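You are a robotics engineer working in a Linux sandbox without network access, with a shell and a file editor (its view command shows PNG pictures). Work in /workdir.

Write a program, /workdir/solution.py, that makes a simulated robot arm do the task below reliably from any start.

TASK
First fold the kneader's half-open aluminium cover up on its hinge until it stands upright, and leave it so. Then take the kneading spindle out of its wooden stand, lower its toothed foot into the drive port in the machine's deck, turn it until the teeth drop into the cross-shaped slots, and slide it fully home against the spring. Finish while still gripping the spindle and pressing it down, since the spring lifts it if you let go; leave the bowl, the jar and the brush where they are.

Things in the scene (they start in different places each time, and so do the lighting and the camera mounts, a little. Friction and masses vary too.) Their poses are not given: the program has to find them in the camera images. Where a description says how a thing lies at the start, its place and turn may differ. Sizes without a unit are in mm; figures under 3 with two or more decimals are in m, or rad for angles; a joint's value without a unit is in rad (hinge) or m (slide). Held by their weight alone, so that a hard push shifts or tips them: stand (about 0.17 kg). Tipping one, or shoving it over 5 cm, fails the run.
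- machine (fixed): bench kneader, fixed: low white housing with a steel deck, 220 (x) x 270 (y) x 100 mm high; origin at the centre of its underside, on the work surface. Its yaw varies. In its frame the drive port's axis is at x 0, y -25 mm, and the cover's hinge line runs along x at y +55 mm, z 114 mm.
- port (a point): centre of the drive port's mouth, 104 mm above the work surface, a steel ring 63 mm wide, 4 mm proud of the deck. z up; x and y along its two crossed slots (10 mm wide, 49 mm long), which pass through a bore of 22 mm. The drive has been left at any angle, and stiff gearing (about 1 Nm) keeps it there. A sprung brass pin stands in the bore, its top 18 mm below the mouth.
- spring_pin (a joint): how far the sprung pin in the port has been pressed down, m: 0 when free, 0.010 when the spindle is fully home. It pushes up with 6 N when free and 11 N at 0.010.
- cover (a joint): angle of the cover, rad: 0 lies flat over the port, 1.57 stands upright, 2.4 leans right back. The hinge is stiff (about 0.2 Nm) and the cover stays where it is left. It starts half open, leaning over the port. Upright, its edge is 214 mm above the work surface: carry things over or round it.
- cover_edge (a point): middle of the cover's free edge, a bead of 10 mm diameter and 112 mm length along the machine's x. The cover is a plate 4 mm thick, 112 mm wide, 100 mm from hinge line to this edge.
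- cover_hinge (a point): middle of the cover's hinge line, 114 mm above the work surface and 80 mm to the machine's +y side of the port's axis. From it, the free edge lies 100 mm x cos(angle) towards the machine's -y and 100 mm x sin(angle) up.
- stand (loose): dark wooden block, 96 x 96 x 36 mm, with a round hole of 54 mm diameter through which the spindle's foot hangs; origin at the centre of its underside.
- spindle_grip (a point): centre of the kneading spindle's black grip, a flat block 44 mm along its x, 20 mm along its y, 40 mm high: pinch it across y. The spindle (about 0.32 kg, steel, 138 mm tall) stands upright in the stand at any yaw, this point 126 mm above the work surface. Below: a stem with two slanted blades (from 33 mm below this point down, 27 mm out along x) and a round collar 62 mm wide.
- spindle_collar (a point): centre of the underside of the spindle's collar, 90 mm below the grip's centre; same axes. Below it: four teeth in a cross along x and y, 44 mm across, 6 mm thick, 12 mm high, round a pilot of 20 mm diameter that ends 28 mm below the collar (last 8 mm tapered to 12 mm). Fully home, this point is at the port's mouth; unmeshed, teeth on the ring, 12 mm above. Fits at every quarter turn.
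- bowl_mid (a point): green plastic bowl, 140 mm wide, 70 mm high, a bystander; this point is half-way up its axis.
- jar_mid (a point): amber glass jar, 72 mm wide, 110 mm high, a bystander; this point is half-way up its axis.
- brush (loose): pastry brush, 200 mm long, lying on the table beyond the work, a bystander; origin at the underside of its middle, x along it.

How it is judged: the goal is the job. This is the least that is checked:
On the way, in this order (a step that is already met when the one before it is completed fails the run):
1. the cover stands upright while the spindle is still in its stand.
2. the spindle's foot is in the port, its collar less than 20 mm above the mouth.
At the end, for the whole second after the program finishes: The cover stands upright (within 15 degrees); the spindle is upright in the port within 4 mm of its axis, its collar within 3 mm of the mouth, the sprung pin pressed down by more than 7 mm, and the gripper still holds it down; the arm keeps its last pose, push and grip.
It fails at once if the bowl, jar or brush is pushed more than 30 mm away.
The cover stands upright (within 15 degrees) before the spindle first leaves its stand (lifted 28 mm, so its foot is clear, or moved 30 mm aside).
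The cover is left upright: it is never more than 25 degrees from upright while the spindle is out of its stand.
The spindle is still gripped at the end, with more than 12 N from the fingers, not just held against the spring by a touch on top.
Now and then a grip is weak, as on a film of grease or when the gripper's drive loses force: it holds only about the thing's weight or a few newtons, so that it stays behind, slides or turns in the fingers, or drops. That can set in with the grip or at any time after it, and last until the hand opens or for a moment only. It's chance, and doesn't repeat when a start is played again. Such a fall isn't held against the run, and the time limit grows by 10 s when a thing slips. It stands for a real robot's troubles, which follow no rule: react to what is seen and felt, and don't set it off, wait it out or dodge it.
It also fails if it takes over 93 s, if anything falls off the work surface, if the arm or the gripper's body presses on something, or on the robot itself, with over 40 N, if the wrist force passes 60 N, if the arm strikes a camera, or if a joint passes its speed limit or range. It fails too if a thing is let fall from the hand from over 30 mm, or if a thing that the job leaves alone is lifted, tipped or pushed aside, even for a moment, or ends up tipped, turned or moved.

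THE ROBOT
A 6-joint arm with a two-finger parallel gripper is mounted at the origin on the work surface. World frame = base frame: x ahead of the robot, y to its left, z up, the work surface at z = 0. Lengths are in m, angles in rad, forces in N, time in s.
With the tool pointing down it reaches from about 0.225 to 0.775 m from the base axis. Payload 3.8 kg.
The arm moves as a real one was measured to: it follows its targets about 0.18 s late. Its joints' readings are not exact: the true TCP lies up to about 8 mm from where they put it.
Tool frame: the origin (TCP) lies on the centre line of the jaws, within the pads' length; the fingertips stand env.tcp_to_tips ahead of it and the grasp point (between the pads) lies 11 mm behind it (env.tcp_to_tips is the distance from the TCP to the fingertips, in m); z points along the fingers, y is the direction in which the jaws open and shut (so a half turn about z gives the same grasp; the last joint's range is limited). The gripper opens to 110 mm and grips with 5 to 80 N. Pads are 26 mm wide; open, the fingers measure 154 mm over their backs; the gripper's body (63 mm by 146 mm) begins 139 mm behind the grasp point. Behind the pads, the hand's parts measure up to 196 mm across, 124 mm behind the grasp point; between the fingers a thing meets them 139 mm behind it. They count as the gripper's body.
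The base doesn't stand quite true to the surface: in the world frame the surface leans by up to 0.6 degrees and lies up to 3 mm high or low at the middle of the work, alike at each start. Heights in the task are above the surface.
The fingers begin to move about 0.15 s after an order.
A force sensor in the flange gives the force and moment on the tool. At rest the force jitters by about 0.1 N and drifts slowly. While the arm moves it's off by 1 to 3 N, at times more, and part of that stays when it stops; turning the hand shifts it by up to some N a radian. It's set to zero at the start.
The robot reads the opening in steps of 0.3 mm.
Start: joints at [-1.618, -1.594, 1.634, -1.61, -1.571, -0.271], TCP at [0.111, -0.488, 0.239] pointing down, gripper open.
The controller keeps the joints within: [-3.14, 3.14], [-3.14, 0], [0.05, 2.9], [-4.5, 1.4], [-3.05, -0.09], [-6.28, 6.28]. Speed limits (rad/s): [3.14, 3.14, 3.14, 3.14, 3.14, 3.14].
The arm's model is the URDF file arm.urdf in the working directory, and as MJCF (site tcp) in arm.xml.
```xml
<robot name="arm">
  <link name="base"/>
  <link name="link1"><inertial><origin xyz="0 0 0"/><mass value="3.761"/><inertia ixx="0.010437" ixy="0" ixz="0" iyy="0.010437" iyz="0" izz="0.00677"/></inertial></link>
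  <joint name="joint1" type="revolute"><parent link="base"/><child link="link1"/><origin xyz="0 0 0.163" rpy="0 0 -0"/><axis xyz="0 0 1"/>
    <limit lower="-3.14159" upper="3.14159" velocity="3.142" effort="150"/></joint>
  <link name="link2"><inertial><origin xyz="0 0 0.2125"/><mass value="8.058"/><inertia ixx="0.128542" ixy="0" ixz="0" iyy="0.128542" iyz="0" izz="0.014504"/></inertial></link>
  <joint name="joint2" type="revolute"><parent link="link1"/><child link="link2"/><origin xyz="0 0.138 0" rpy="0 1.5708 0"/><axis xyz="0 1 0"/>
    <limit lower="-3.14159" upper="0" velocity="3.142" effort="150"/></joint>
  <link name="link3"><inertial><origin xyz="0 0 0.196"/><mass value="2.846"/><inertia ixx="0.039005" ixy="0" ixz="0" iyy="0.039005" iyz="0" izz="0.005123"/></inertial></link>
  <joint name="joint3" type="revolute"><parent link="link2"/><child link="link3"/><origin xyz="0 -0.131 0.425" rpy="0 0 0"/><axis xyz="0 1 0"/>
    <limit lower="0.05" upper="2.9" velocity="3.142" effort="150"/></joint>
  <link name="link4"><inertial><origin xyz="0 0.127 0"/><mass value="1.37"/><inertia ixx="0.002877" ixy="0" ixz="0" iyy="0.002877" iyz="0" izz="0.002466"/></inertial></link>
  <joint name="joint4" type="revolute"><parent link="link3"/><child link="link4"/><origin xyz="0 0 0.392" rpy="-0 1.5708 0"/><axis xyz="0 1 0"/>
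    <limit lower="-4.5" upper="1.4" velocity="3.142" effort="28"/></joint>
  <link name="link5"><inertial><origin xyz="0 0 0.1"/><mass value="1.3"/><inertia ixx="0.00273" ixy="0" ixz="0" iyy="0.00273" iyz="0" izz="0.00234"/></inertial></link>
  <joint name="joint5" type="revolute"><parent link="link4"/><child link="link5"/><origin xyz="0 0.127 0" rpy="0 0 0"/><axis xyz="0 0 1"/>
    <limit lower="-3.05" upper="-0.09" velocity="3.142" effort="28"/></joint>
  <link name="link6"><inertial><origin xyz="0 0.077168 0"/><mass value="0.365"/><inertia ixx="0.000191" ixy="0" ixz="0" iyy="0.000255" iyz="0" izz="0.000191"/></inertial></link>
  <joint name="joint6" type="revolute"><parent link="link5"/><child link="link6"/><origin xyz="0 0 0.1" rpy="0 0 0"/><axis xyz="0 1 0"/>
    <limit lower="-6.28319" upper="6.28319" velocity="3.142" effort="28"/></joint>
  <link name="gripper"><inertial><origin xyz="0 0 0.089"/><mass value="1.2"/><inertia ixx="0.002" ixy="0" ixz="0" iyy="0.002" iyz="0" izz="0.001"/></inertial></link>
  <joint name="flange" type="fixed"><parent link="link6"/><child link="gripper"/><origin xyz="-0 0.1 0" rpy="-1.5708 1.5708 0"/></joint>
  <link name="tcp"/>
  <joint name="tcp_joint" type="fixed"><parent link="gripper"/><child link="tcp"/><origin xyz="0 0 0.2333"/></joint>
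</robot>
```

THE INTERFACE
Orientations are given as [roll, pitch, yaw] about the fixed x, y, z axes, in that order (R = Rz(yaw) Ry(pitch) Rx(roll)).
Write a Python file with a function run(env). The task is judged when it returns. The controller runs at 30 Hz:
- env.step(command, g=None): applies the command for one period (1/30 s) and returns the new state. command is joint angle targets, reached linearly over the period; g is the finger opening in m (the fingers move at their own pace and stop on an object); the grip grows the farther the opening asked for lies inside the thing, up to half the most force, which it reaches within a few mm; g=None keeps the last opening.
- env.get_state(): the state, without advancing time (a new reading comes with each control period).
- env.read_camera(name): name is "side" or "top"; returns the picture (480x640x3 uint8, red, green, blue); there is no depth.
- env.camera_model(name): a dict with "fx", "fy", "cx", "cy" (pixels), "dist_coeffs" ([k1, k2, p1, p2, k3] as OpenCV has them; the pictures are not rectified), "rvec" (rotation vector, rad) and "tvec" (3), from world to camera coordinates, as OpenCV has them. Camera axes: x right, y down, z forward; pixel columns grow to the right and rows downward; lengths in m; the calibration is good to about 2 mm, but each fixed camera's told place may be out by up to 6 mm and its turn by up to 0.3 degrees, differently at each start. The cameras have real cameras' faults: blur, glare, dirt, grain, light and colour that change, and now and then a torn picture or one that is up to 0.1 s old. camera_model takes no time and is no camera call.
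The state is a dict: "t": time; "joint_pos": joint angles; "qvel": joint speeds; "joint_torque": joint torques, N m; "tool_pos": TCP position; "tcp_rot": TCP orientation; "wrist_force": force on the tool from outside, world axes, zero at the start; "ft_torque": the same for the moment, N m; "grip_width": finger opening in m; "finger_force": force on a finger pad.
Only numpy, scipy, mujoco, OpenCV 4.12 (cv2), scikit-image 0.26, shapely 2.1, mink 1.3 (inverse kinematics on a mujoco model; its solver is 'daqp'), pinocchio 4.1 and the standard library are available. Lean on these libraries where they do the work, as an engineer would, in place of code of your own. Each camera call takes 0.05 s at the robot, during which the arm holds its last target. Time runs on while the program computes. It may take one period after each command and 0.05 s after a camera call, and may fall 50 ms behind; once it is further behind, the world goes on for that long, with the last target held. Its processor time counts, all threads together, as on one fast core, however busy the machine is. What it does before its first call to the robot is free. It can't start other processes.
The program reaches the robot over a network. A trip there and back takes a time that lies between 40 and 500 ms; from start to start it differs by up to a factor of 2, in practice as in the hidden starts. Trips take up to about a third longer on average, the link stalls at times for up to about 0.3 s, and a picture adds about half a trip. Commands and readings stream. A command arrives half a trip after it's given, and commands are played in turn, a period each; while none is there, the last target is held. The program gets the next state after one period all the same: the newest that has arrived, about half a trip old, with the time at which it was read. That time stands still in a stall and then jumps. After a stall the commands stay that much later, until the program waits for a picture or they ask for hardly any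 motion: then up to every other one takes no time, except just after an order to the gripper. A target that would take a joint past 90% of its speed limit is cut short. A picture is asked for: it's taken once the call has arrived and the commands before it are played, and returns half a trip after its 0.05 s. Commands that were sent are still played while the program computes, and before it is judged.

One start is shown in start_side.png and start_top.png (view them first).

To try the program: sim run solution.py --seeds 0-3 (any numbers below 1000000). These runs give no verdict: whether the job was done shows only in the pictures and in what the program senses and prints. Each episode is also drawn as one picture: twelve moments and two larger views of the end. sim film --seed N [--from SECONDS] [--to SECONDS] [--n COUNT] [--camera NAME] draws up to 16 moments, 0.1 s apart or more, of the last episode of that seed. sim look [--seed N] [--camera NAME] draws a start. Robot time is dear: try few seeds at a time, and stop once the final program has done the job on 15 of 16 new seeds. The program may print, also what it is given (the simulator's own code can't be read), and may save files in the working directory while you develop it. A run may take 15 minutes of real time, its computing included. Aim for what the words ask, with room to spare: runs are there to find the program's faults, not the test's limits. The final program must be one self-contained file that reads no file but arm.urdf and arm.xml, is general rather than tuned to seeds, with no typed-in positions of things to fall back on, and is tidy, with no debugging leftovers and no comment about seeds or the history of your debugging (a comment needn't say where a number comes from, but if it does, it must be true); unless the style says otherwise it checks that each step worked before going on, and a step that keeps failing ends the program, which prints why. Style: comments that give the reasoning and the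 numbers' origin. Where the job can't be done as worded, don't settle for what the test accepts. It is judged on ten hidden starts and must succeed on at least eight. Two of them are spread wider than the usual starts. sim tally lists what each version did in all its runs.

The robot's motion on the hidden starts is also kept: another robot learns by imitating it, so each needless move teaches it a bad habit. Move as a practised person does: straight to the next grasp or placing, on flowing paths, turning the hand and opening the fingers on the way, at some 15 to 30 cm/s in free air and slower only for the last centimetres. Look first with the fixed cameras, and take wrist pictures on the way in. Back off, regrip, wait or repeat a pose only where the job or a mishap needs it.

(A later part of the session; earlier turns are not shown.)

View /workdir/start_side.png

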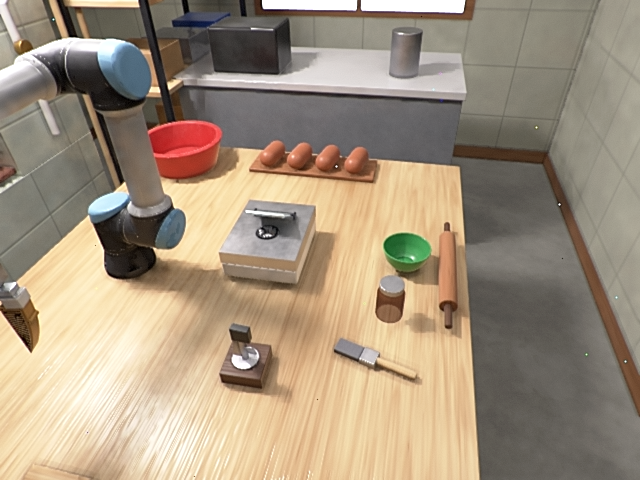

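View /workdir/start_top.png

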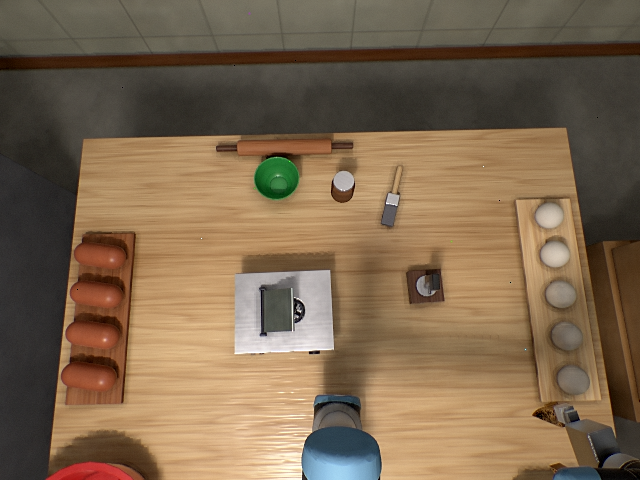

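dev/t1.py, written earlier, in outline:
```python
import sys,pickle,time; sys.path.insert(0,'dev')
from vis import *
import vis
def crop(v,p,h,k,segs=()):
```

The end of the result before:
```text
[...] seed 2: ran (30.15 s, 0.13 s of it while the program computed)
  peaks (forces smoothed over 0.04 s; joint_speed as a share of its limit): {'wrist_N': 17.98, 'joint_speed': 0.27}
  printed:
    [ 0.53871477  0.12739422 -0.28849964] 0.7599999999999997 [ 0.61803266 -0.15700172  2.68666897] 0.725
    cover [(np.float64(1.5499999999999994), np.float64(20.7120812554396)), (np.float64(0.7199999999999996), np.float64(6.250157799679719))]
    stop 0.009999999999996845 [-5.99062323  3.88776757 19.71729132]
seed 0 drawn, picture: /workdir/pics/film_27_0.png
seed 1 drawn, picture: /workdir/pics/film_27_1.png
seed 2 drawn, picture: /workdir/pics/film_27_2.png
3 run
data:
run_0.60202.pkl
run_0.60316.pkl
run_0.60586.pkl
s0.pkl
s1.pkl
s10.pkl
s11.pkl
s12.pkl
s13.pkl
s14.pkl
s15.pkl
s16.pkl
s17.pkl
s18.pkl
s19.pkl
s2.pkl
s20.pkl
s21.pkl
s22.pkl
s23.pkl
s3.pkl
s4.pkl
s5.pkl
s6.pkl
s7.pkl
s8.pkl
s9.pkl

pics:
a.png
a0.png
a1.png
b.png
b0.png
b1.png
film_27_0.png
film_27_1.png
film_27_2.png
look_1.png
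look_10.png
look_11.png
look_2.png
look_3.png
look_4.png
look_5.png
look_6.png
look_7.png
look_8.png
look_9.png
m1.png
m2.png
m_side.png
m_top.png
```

```bash
cd /workdir; cat > dev/t2.py <<'E'
import sys,pickle; sys.path.insert(0,'dev')
from t1 import *
import matplotlib; matplotlib.use('Agg')
E
python -c "import matplotlib" ; cat > dev/t2.py <<'E'
import sys,pickle; sys.path.insert(0,'dev')
from t1 import *
np.set_printoptions(suppress=True,linewidth=200,precision=4)
rows=[]
for f in ('0.60586','0.60316','0.60202'):
    r=pickle.load(open(f'data/run_{f}.pkl','rb'))
    for n in ('side','top'):
        rows.append(np.hstack([crop(View(r['cams'][n],im[n]),pose[:3]-[0,0,.03],55,3,[np.array([pose[:3],pose[:3]+[0,0,.01]])]) for tag,im,pose,st in r['shots'][1:]]))
    L=r['log']; print(f); print(L[-75::3][:,[0,3,7,9,10,11,12,13,14,15,16]])
cv2.imwrite('pics/a.png',np.vstack(rows))
E
python dev/t2.py
```

View /workdir/pics/a.png

View /workdir/pics/film_27_0.png

```text
0.60586
[[30.4333  0.1889  0.1916  7.5419 -7.2127  0.002  -0.1986 -0.2793 -0.0499  0.0006  0.    ]
 [30.5167  0.1885  0.1912  7.6552 -6.932   0.1321 -0.2198 -0.2681 -0.0419  0.0006  0.    ]
 [30.625   0.1881  0.1908  7.3063 -7.0832 -0.0483 -0.2099 -0.2607 -0.0542  0.0006  0.    ]
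 [30.7417  0.1877  0.1903  7.1411 -6.4444  0.303  -0.1961 -0.2634 -0.0462  0.0006  0.    ]
 [30.825   0.1873  0.19    7.5425 -6.806   0.4044 -0.2172 -0.2699 -0.043   0.0006  0.    ]
 [30.9167  0.1869  0.1896  7.4005 -6.9752  0.4287 -0.2156 -0.2585 -0.0382  0.0006  0.    ]
 [31.0333  0.1865  0.1892  7.2088 -7.0439  0.2953 -0.2152 -0.2689 -0.0457  0.0006  0.    ]
 [31.125   0.1861  0.1888  7.3164 -7.0135  0.4451 -0.2028 -0.2528 -0.0435  0.0006  0.    ]
 [31.225   0.1857  0.1884  7.7203 -6.8926  0.3703 -0.2181 -0.2736 -0.0364  0.0006  0.    ]
 [31.3167  0.1853  0.188   7.7174 -6.9044  0.1207 -0.2223 -0.2802 -0.0536  0.0006  0.    ]
 [31.4167  0.1849  0.1876  7.6349 -7.0476  0.1605 -0.2188 -0.2718 -0.0403  0.0006  0.    ]
 [31.5167  0.1845  0.1872  7.3192 -6.9687  0.3244 -0.2171 -0.2604 -0.0416  0.0006  0.    ]
 [31.6167  0.1841  0.1868  7.2413 -7.1136  0.2945 -0.215  -0.2576 -0.0341  0.0006  0.    ]
 [31.725   0.1837  0.1864  7.2439 -6.9221  0.2016 -0.2025 -0.2445 -0.0192  0.0006  0.    ]
 [31.8167  0.1833  0.186   7.6005 -6.8684  0.4629 -0.2063 -0.2598 -0.0449  0.0006  0.    ]
 [31.8167  0.183   0.186   7.6005 -6.8684  0.4629 -0.2063 -0.2598 -0.0449  0.0006  0.    ]
 [31.9917  0.183   0.1853  7.6456 -7.0184  0.1872 -0.2098 -0.2722 -0.0424  0.0006  0.    ]
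 [32.1417  0.183   0.1847  7.3228 -6.948   0.4633 -0.2122 -0.2655 -0.042   0.0006  0.    ]
 [32.2333  0.183   0.1844  7.3645 -6.8486  0.1295 -0.2171 -0.2554 -0.0363  0.0006  0.    ]
 [32.3083  0.183   0.1841  7.7895 -7.0802 -0.0767 -0.2077 -0.2598 -0.0478  0.0006  0.    ]
 [32.4417  0.183   0.1835  7.2155 -6.748   0.3102 -0.2051 -0.2534 -0.0385  0.0006  0.    ]
 [32.5333  0.183   0.1832  7.3222 -6.8604 -0.0931 -0.2291 -0.2606 -0.0376  0.0006  0.    ]
 [32.6333  0.183   0.1831  7.4078 -7.1921  0.036  -0.2231 -0.2592 -0.0415  0.0006  0.    ]
 [32.7167  0.183   0.183   7.2301 -6.9896  0.1168 -0.2168 -0.2658 -0.041   0.0006  0.    ]
 [32.8333  0.183   0.183   7.1649 -7.01    0.1877 -0.2203 -0.2585 -0.0327  0.0006  0.    ]]
0.60316
[[23.5333  0.207   0.2086  4.5199  6.1618 -1.0016  0.488  -0.7666 -0.1091  0.0188 38.8575]
 [23.6333  0.2066  0.2082  4.5852  6.1966 -0.8834  0.5315 -0.8833 -0.1021  0.0188 38.8581]
 [23.7333  0.2062  0.2078  4.8959  6.3678 -0.8055  0.5549 -0.9568 -0.0865  0.0188 38.8486]
 [23.8333  0.2058  0.2075  5.5093  6.0478 -0.3144  0.5893 -1.0773 -0.1093  0.0188 38.8464]
 [23.925   0.2054  0.2071  5.5361  6.2767 -0.3734  0.6123 -1.1456 -0.111   0.0188 38.8409]
 [24.0167  0.205   0.2068  5.7202  6.7475 -0.393   0.6209 -1.2303 -0.1009  0.0188 38.839 ]
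 [24.1167  0.2046  0.2064  5.8323  6.3088 -0.2678  0.6294 -1.3012 -0.105   0.0188 38.8328]
 [24.2167  0.2042  0.206   5.5169  5.8316 -0.5442  0.277  -1.2878 -0.0959  0.0188 38.8227]
 [24.3417  0.2038  0.2056  5.956   5.3477 -0.1572  0.3095 -1.3754 -0.0844  0.0188 38.8173]
 [24.4333  0.2034  0.2052  5.8239  5.7122 -0.216   0.3229 -1.4495 -0.1081  0.0188 38.8149]
 [24.5333  0.203   0.2048  6.1153  5.903  -0.1898  0.3314 -1.5279 -0.0951  0.0188 38.8129]
 [24.625   0.2026  0.2045  6.2222  6.0465 -0.2334  0.3445 -1.5888 -0.1064  0.0188 38.8116]
 [24.7333  0.2022  0.2041  6.828   6.1304  0.249   0.3555 -1.6792 -0.0946  0.0188 38.8109]
 [24.8333  0.2018  0.2037  6.6332  6.0345  0.3958  0.3865 -1.7484 -0.093   0.0188 38.8159]
 [24.9333  0.2014  0.2033  7.0895  6.0168  0.7253  0.4104 -1.863  -0.0959  0.0188 38.8202]
 [25.0333  0.2011  0.203   7.4262  6.0159  0.9547  0.4557 -1.94   -0.0851  0.0188 38.8221]
 [25.1333  0.2011  0.2025  7.642   6.5166 -1.678   0.5055 -2.0269 -0.0936  0.0188 38.8263]
 [25.1917  0.2011  0.2021  8.0569  6.1079 -1.4344  0.5527 -2.1357 -0.0836  0.0188 38.8288]
 [25.3333  0.2011  0.2016  8.1244  6.5559 -1.3626  0.607  -2.2514 -0.1015  0.0188 38.8309]
 [25.425   0.2011  0.2014  7.893   6.6674 -1.2414  0.6242 -2.2786 -0.089   0.0188 38.8315]
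 [25.5333  0.2011  0.2013  8.2965  6.5703 -1.4524  0.6344 -2.2756 -0.0896  0.0188 38.8322]
 [25.6333  0.2011  0.2013  8.0772  6.5446 -1.1901  0.6302 -2.2816 -0.0829  0.0188 38.8324]
 [25.725   0.2011  0.2013  8.1719  6.7002 -1.2306  0.6349 -2.2872 -0.1011  0.0188 38.8326]
 [25.8167  0.2011  0.2013  8.0805  6.5543 -1.3483  0.6355 -2.2764 -0.0965  0.0188 38.8327]
 [25.9417  0.2011  0.2013  8.1548  6.6188 -1.0806  0.6262 -2.2939 -0.105   0.0188 38.8328]]
0.60202
[[25.6417  0.1989  0.2002 -2.3219  6.9276 -2.1946  2.0126  0.8215 -0.0017  0.0182 40.051 ]
 [25.7417  0.1985  0.1998 -2.309   6.9257 -2.0465  2.0506  0.8349  0.0044  0.0182 40.0535]
 [25.8083  0.1981  0.1995 -2.2854  7.0572 -2.3643  2.0775  0.8327 -0.0041  0.0182 40.0549]
 [25.9417  0.1977  0.199  -2.1825  6.9218 -2.2568  2.1022  0.8452 -0.0154  0.0182 40.0579]
 [26.0333  0.1973  0.1986 -1.9853  7.1596 -2.1346  2.1065  0.8475 -0.0165  0.0182 40.0566]
 [26.125   0.1969  0.1983 -2.1762  6.864  -2.2705  2.1338  0.8446 -0.0115  0.0182 40.0584]
 [26.2417  0.1965  0.1978 -2.1203  7.0033 -2.2407  2.1563  0.8578 -0.0119  0.0182 40.06  ]
 [26.3417  0.1961  0.1974 -2.3373  6.9079 -2.5855  2.1701  0.8629 -0.0131  0.0182 40.0614]
 [26.3667  0.1957  0.1973 -2.4293  7.0245 -2.7161  2.1874  0.8641 -0.017   0.0182 40.0617]
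 [26.5417  0.1953  0.1966 -2.5992  6.8106 -2.6906  2.2061  0.8837 -0.0045  0.0182 40.0637]
 [26.6333  0.1949  0.1962 -2.5318  6.7948 -2.3727  2.231   0.8903 -0.0088  0.0182 40.0644]
 [26.7333  0.1945  0.1959 -2.6917  6.6851 -2.4063  2.2382  0.8906 -0.0195  0.0182 40.0653]
 [26.8     0.1941  0.1957 -2.8286  6.8406 -2.2294  2.2444  0.9089  0.002   0.0182 40.0656]
 [26.9167  0.1937  0.1953 -2.9771  6.8075 -2.1824  2.2582  0.903  -0.0041  0.0182 40.0641]
 [27.0417  0.1933  0.1948 -3.0249  7.0226 -1.3982  2.2666  0.953  -0.007   0.0182 40.0622]
 [27.1417  0.193   0.1946 -3.7435  6.9695  2.5012  2.2266  1.2419 -0.0131  0.0182 40.0372]
 [27.2333  0.193   0.1945 -4.2915  6.6956  5.7918  2.1767  1.4683 -0.015   0.0182 40.0195]
 [27.3333  0.193   0.1944 -4.9416  6.7501  9.2821  2.1475  1.6199 -0.0116  0.0182 40.0064]
 [27.4417  0.193   0.1943 -5.5403  6.5848 12.5247  2.0975  1.7963  0.0006  0.0182 39.9889]
 [27.5417  0.193   0.1942 -5.8323  6.6352 15.2775  2.0823  1.9676 -0.0204  0.0182 39.979 ]
 [27.6333  0.193   0.1941 -6.0361  6.4718 15.9724  2.079   2.0298 -0.0221  0.0182 39.9767]
 [27.725   0.193   0.1941 -6.17    6.6145 16.7039  2.0768  2.0853 -0.0165  0.0182 39.9763]
 [27.8167  0.193   0.1941 -5.8561  6.6882 16.65    2.0768  2.0721 -0.0182  0.0182 39.9712]
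 [27.925   0.193   0.1941 -5.9858  6.6537 16.4696  2.0804  2.0906 -0.0123  0.0182 39.9714]
 [28.025   0.193   0.1941 -6.0171  6.6869 16.744   2.0849  2.0815 -0.021   0.0182 39.9711]]
Traceback (most recent call last):
  File "<string>", line 1, in <module>
    import matplotlib
ModuleNotFoundError: No module named 'matplotlib'
```

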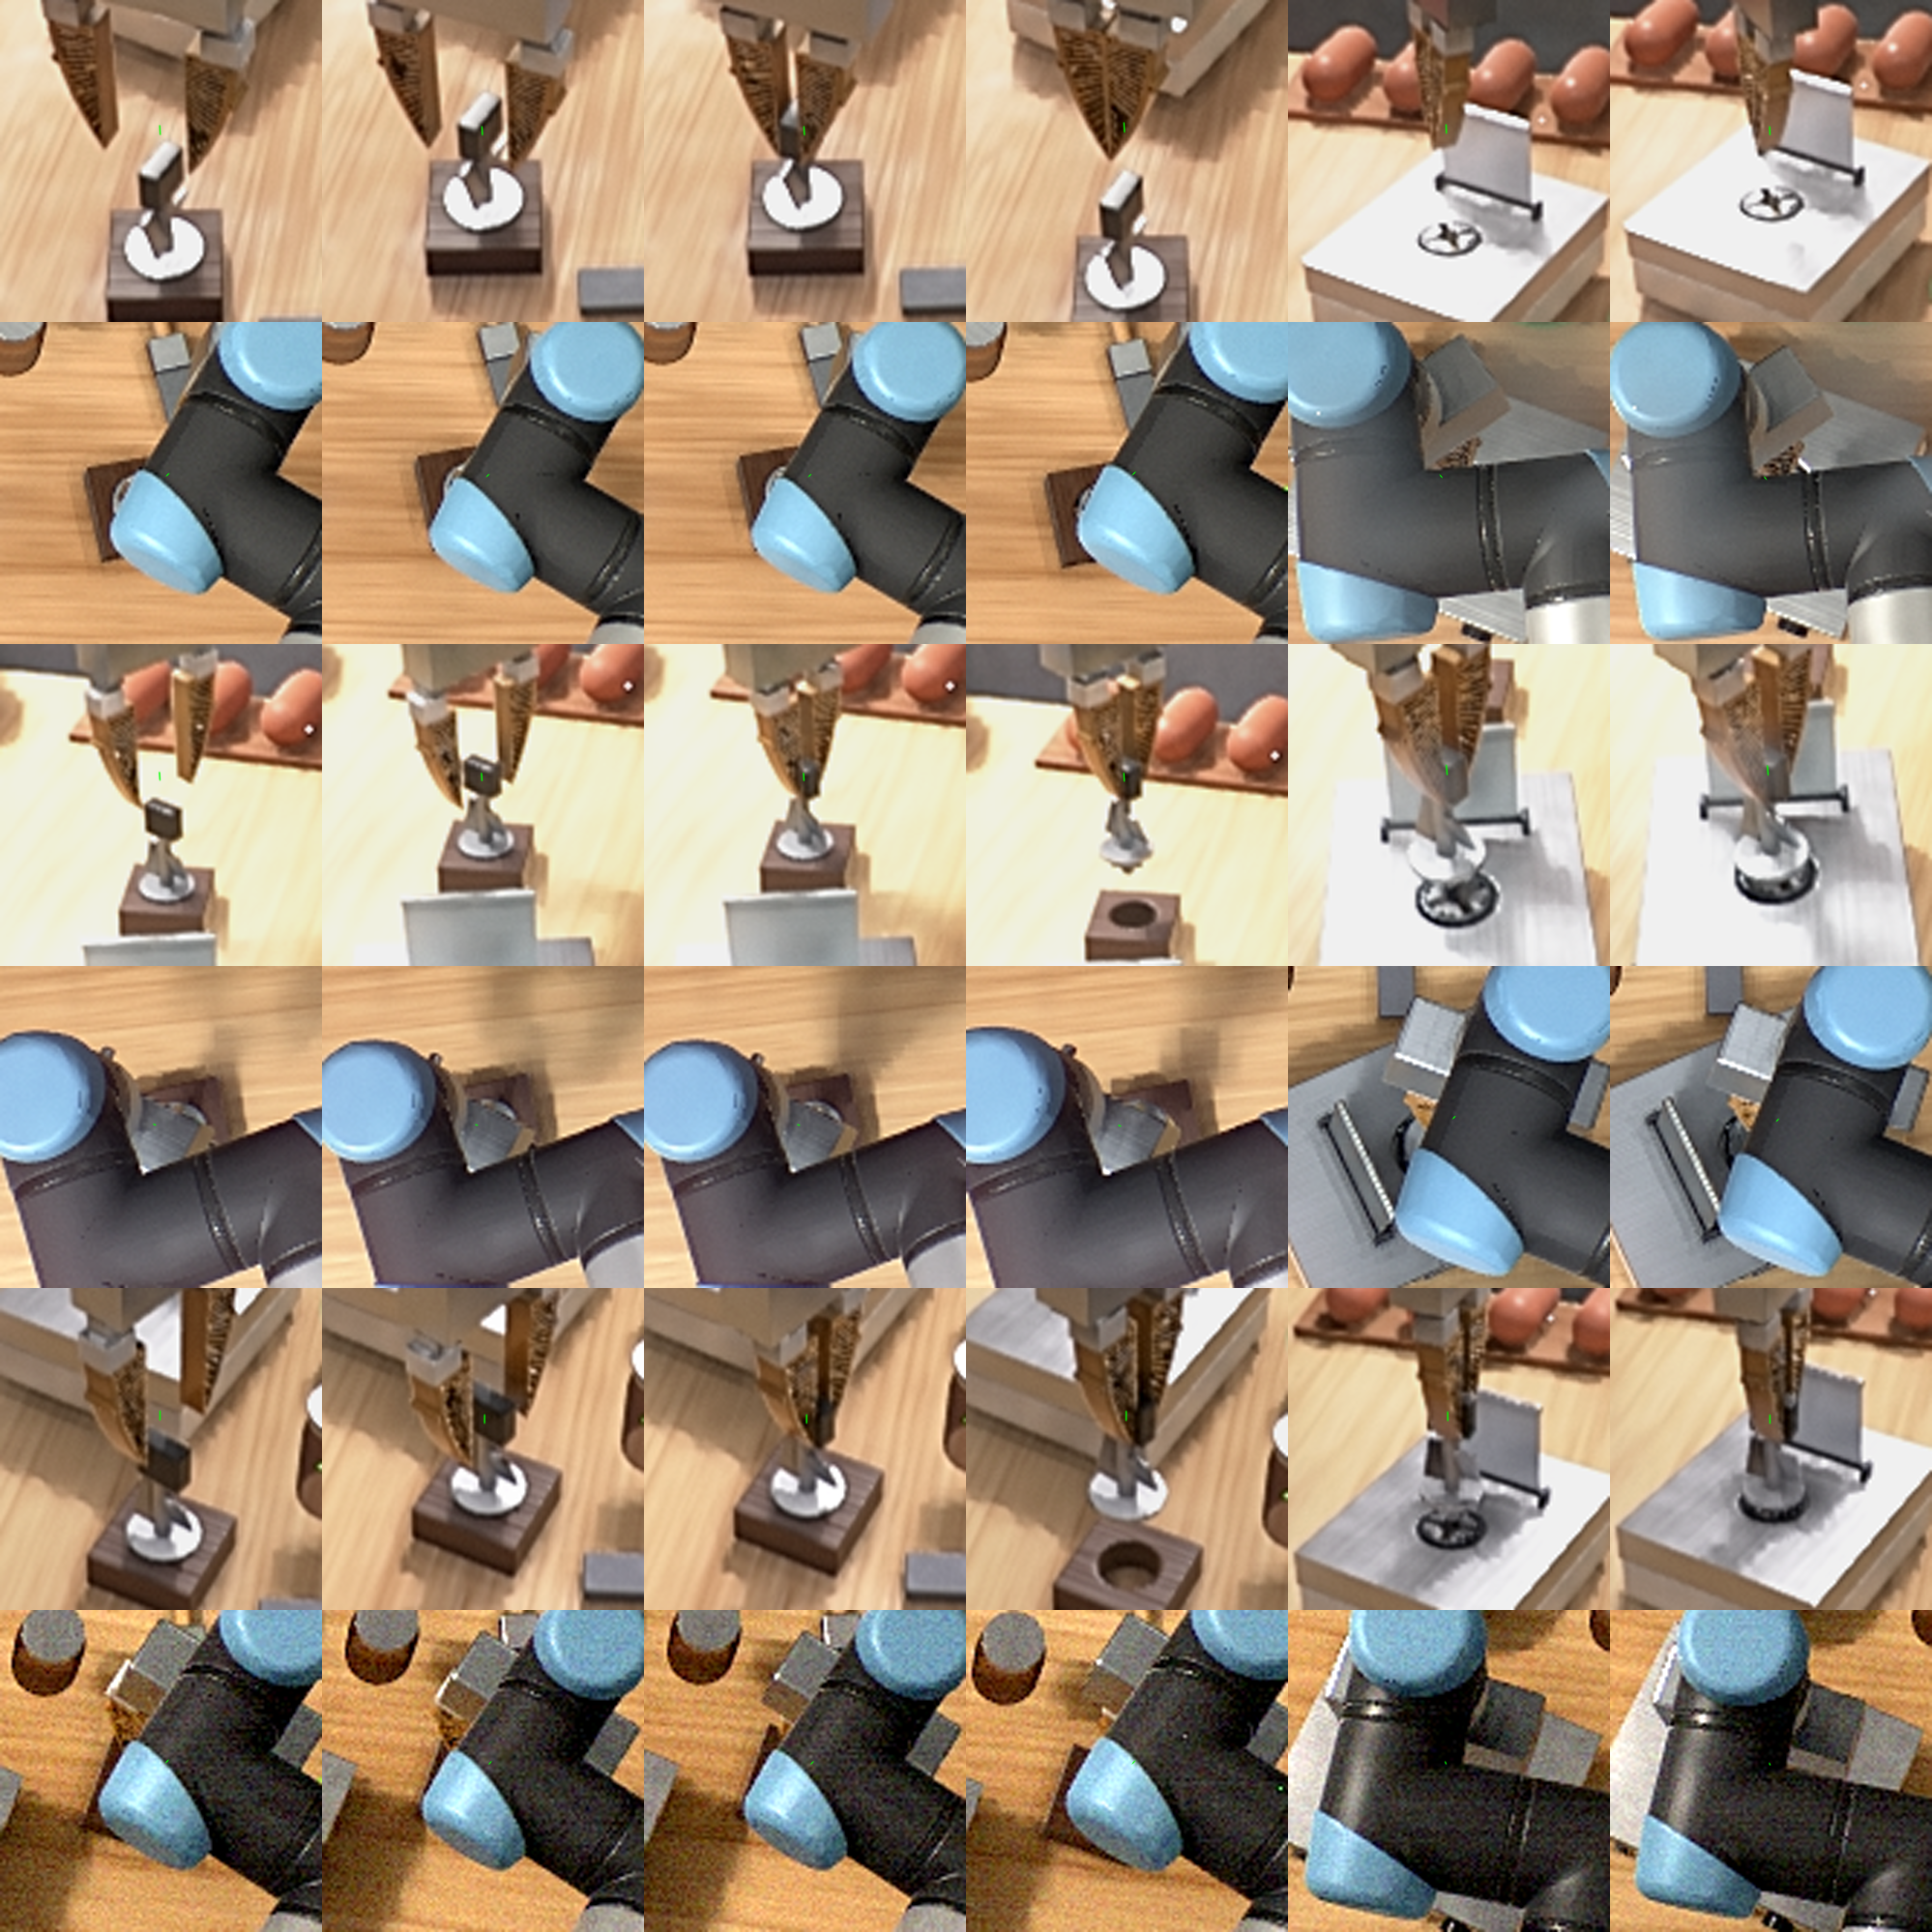

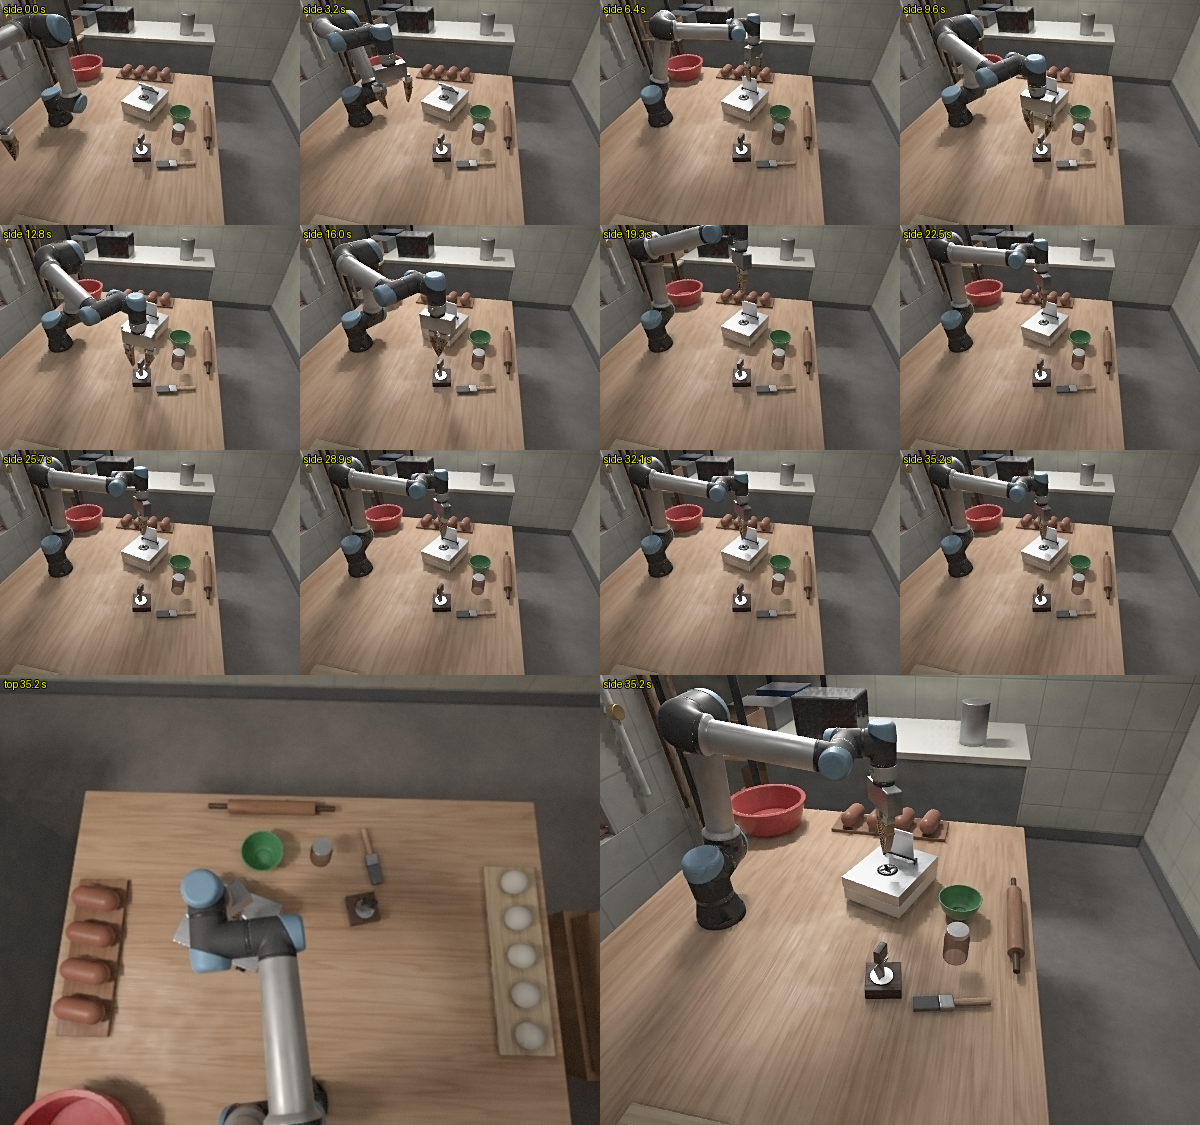

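```bash
cd /workdir; cat > dev/plot.py <<'E'
import cv2,numpy as np,pickle,sys
def panel(t,ys,name,W=950,H=170):
    im=np.full((H,W,3),255,np.uint8); ys=np.atleast_2d(ys); lo,hi=ys.min(),ys.max()+1e-9
    X=lambda t_:50+(t_-t[0])/(t[-1]-t[0])*(W-55); Y=lambda y:H-15-(y-lo)/(hi-lo)*(H-25)
    st=max(1,int((t[-1]-t[0])/15))
    for k in range(int(t[0])+1,int(t[-1])+1,st):
        cv2.line(im,(int(X(k)),0),(int(X(k)),H-15),(225,225,225)); cv2.putText(im,str(k),(int(X(k))-5,H-3),0,.35,(0,0,0))
    for v in np.linspace(lo,hi,5):
        cv2.line(im,(50,int(Y(v))),(W,int(Y(v))),(225,225,225)); cv2.putText(im,'%.4g'%round(v,3),(0,int(Y(v))+4),0,.35,(0,0,0))
    for y,c in zip(ys,[(0,0,220),(0,150,0),(220,0,0),(0,0,0)]): cv2.polylines(im,[np.c_[X(t),Y(y)].astype(np.int32)],False,c,1,cv2.LINE_AA)
    cv2.putText(im,name,(60,12),0,.45,(120,0,120)); return im
def fig(L,t0,t1,name=''):
    L=L[(L[:,0]>=t0)&(L[:,0]<=t1)]; t=L[:,0]
    return np.vstack([panel(t,L[:,[3,7]].T*1e3,name+' z cmd/meas'),panel(t,((L[:,[1,2,5,6]]-L[-1,[1,2,1,2]])*1e3).T,'xy'),panel(t,np.degrees(L[:,4]),'yaw',H=90),panel(t,(L[:,9:12]-L[0,9:12]).T,'F'),panel(t,(L[:,12:15]-L[0,12:15]).T,'T'),panel(t,np.c_[L[:,15]*1e3,L[:,16]].T,'grip',H=110)])
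if __name__=='__main__':
    F=[]
    for a in sys.argv[1:]:
        f,t0,t1=a.split(','); F.append(fig(pickle.load(open(f'data/run_{f}.pkl','rb'))['log'],float(t0),float(t1),f))
    if len(F)%2: F.append(F[0]*0)
    cv2.imwrite('pics/p.png',np.vstack([np.hstack(F[i:i+2]) for i in range(0,len(F),2)]))
E
python dev/plot.py 0.60586,10,19 0.60316,8,17 0.60316,18.5,30 0.60202,18.5,30
```

View /workdir/pics/p.png

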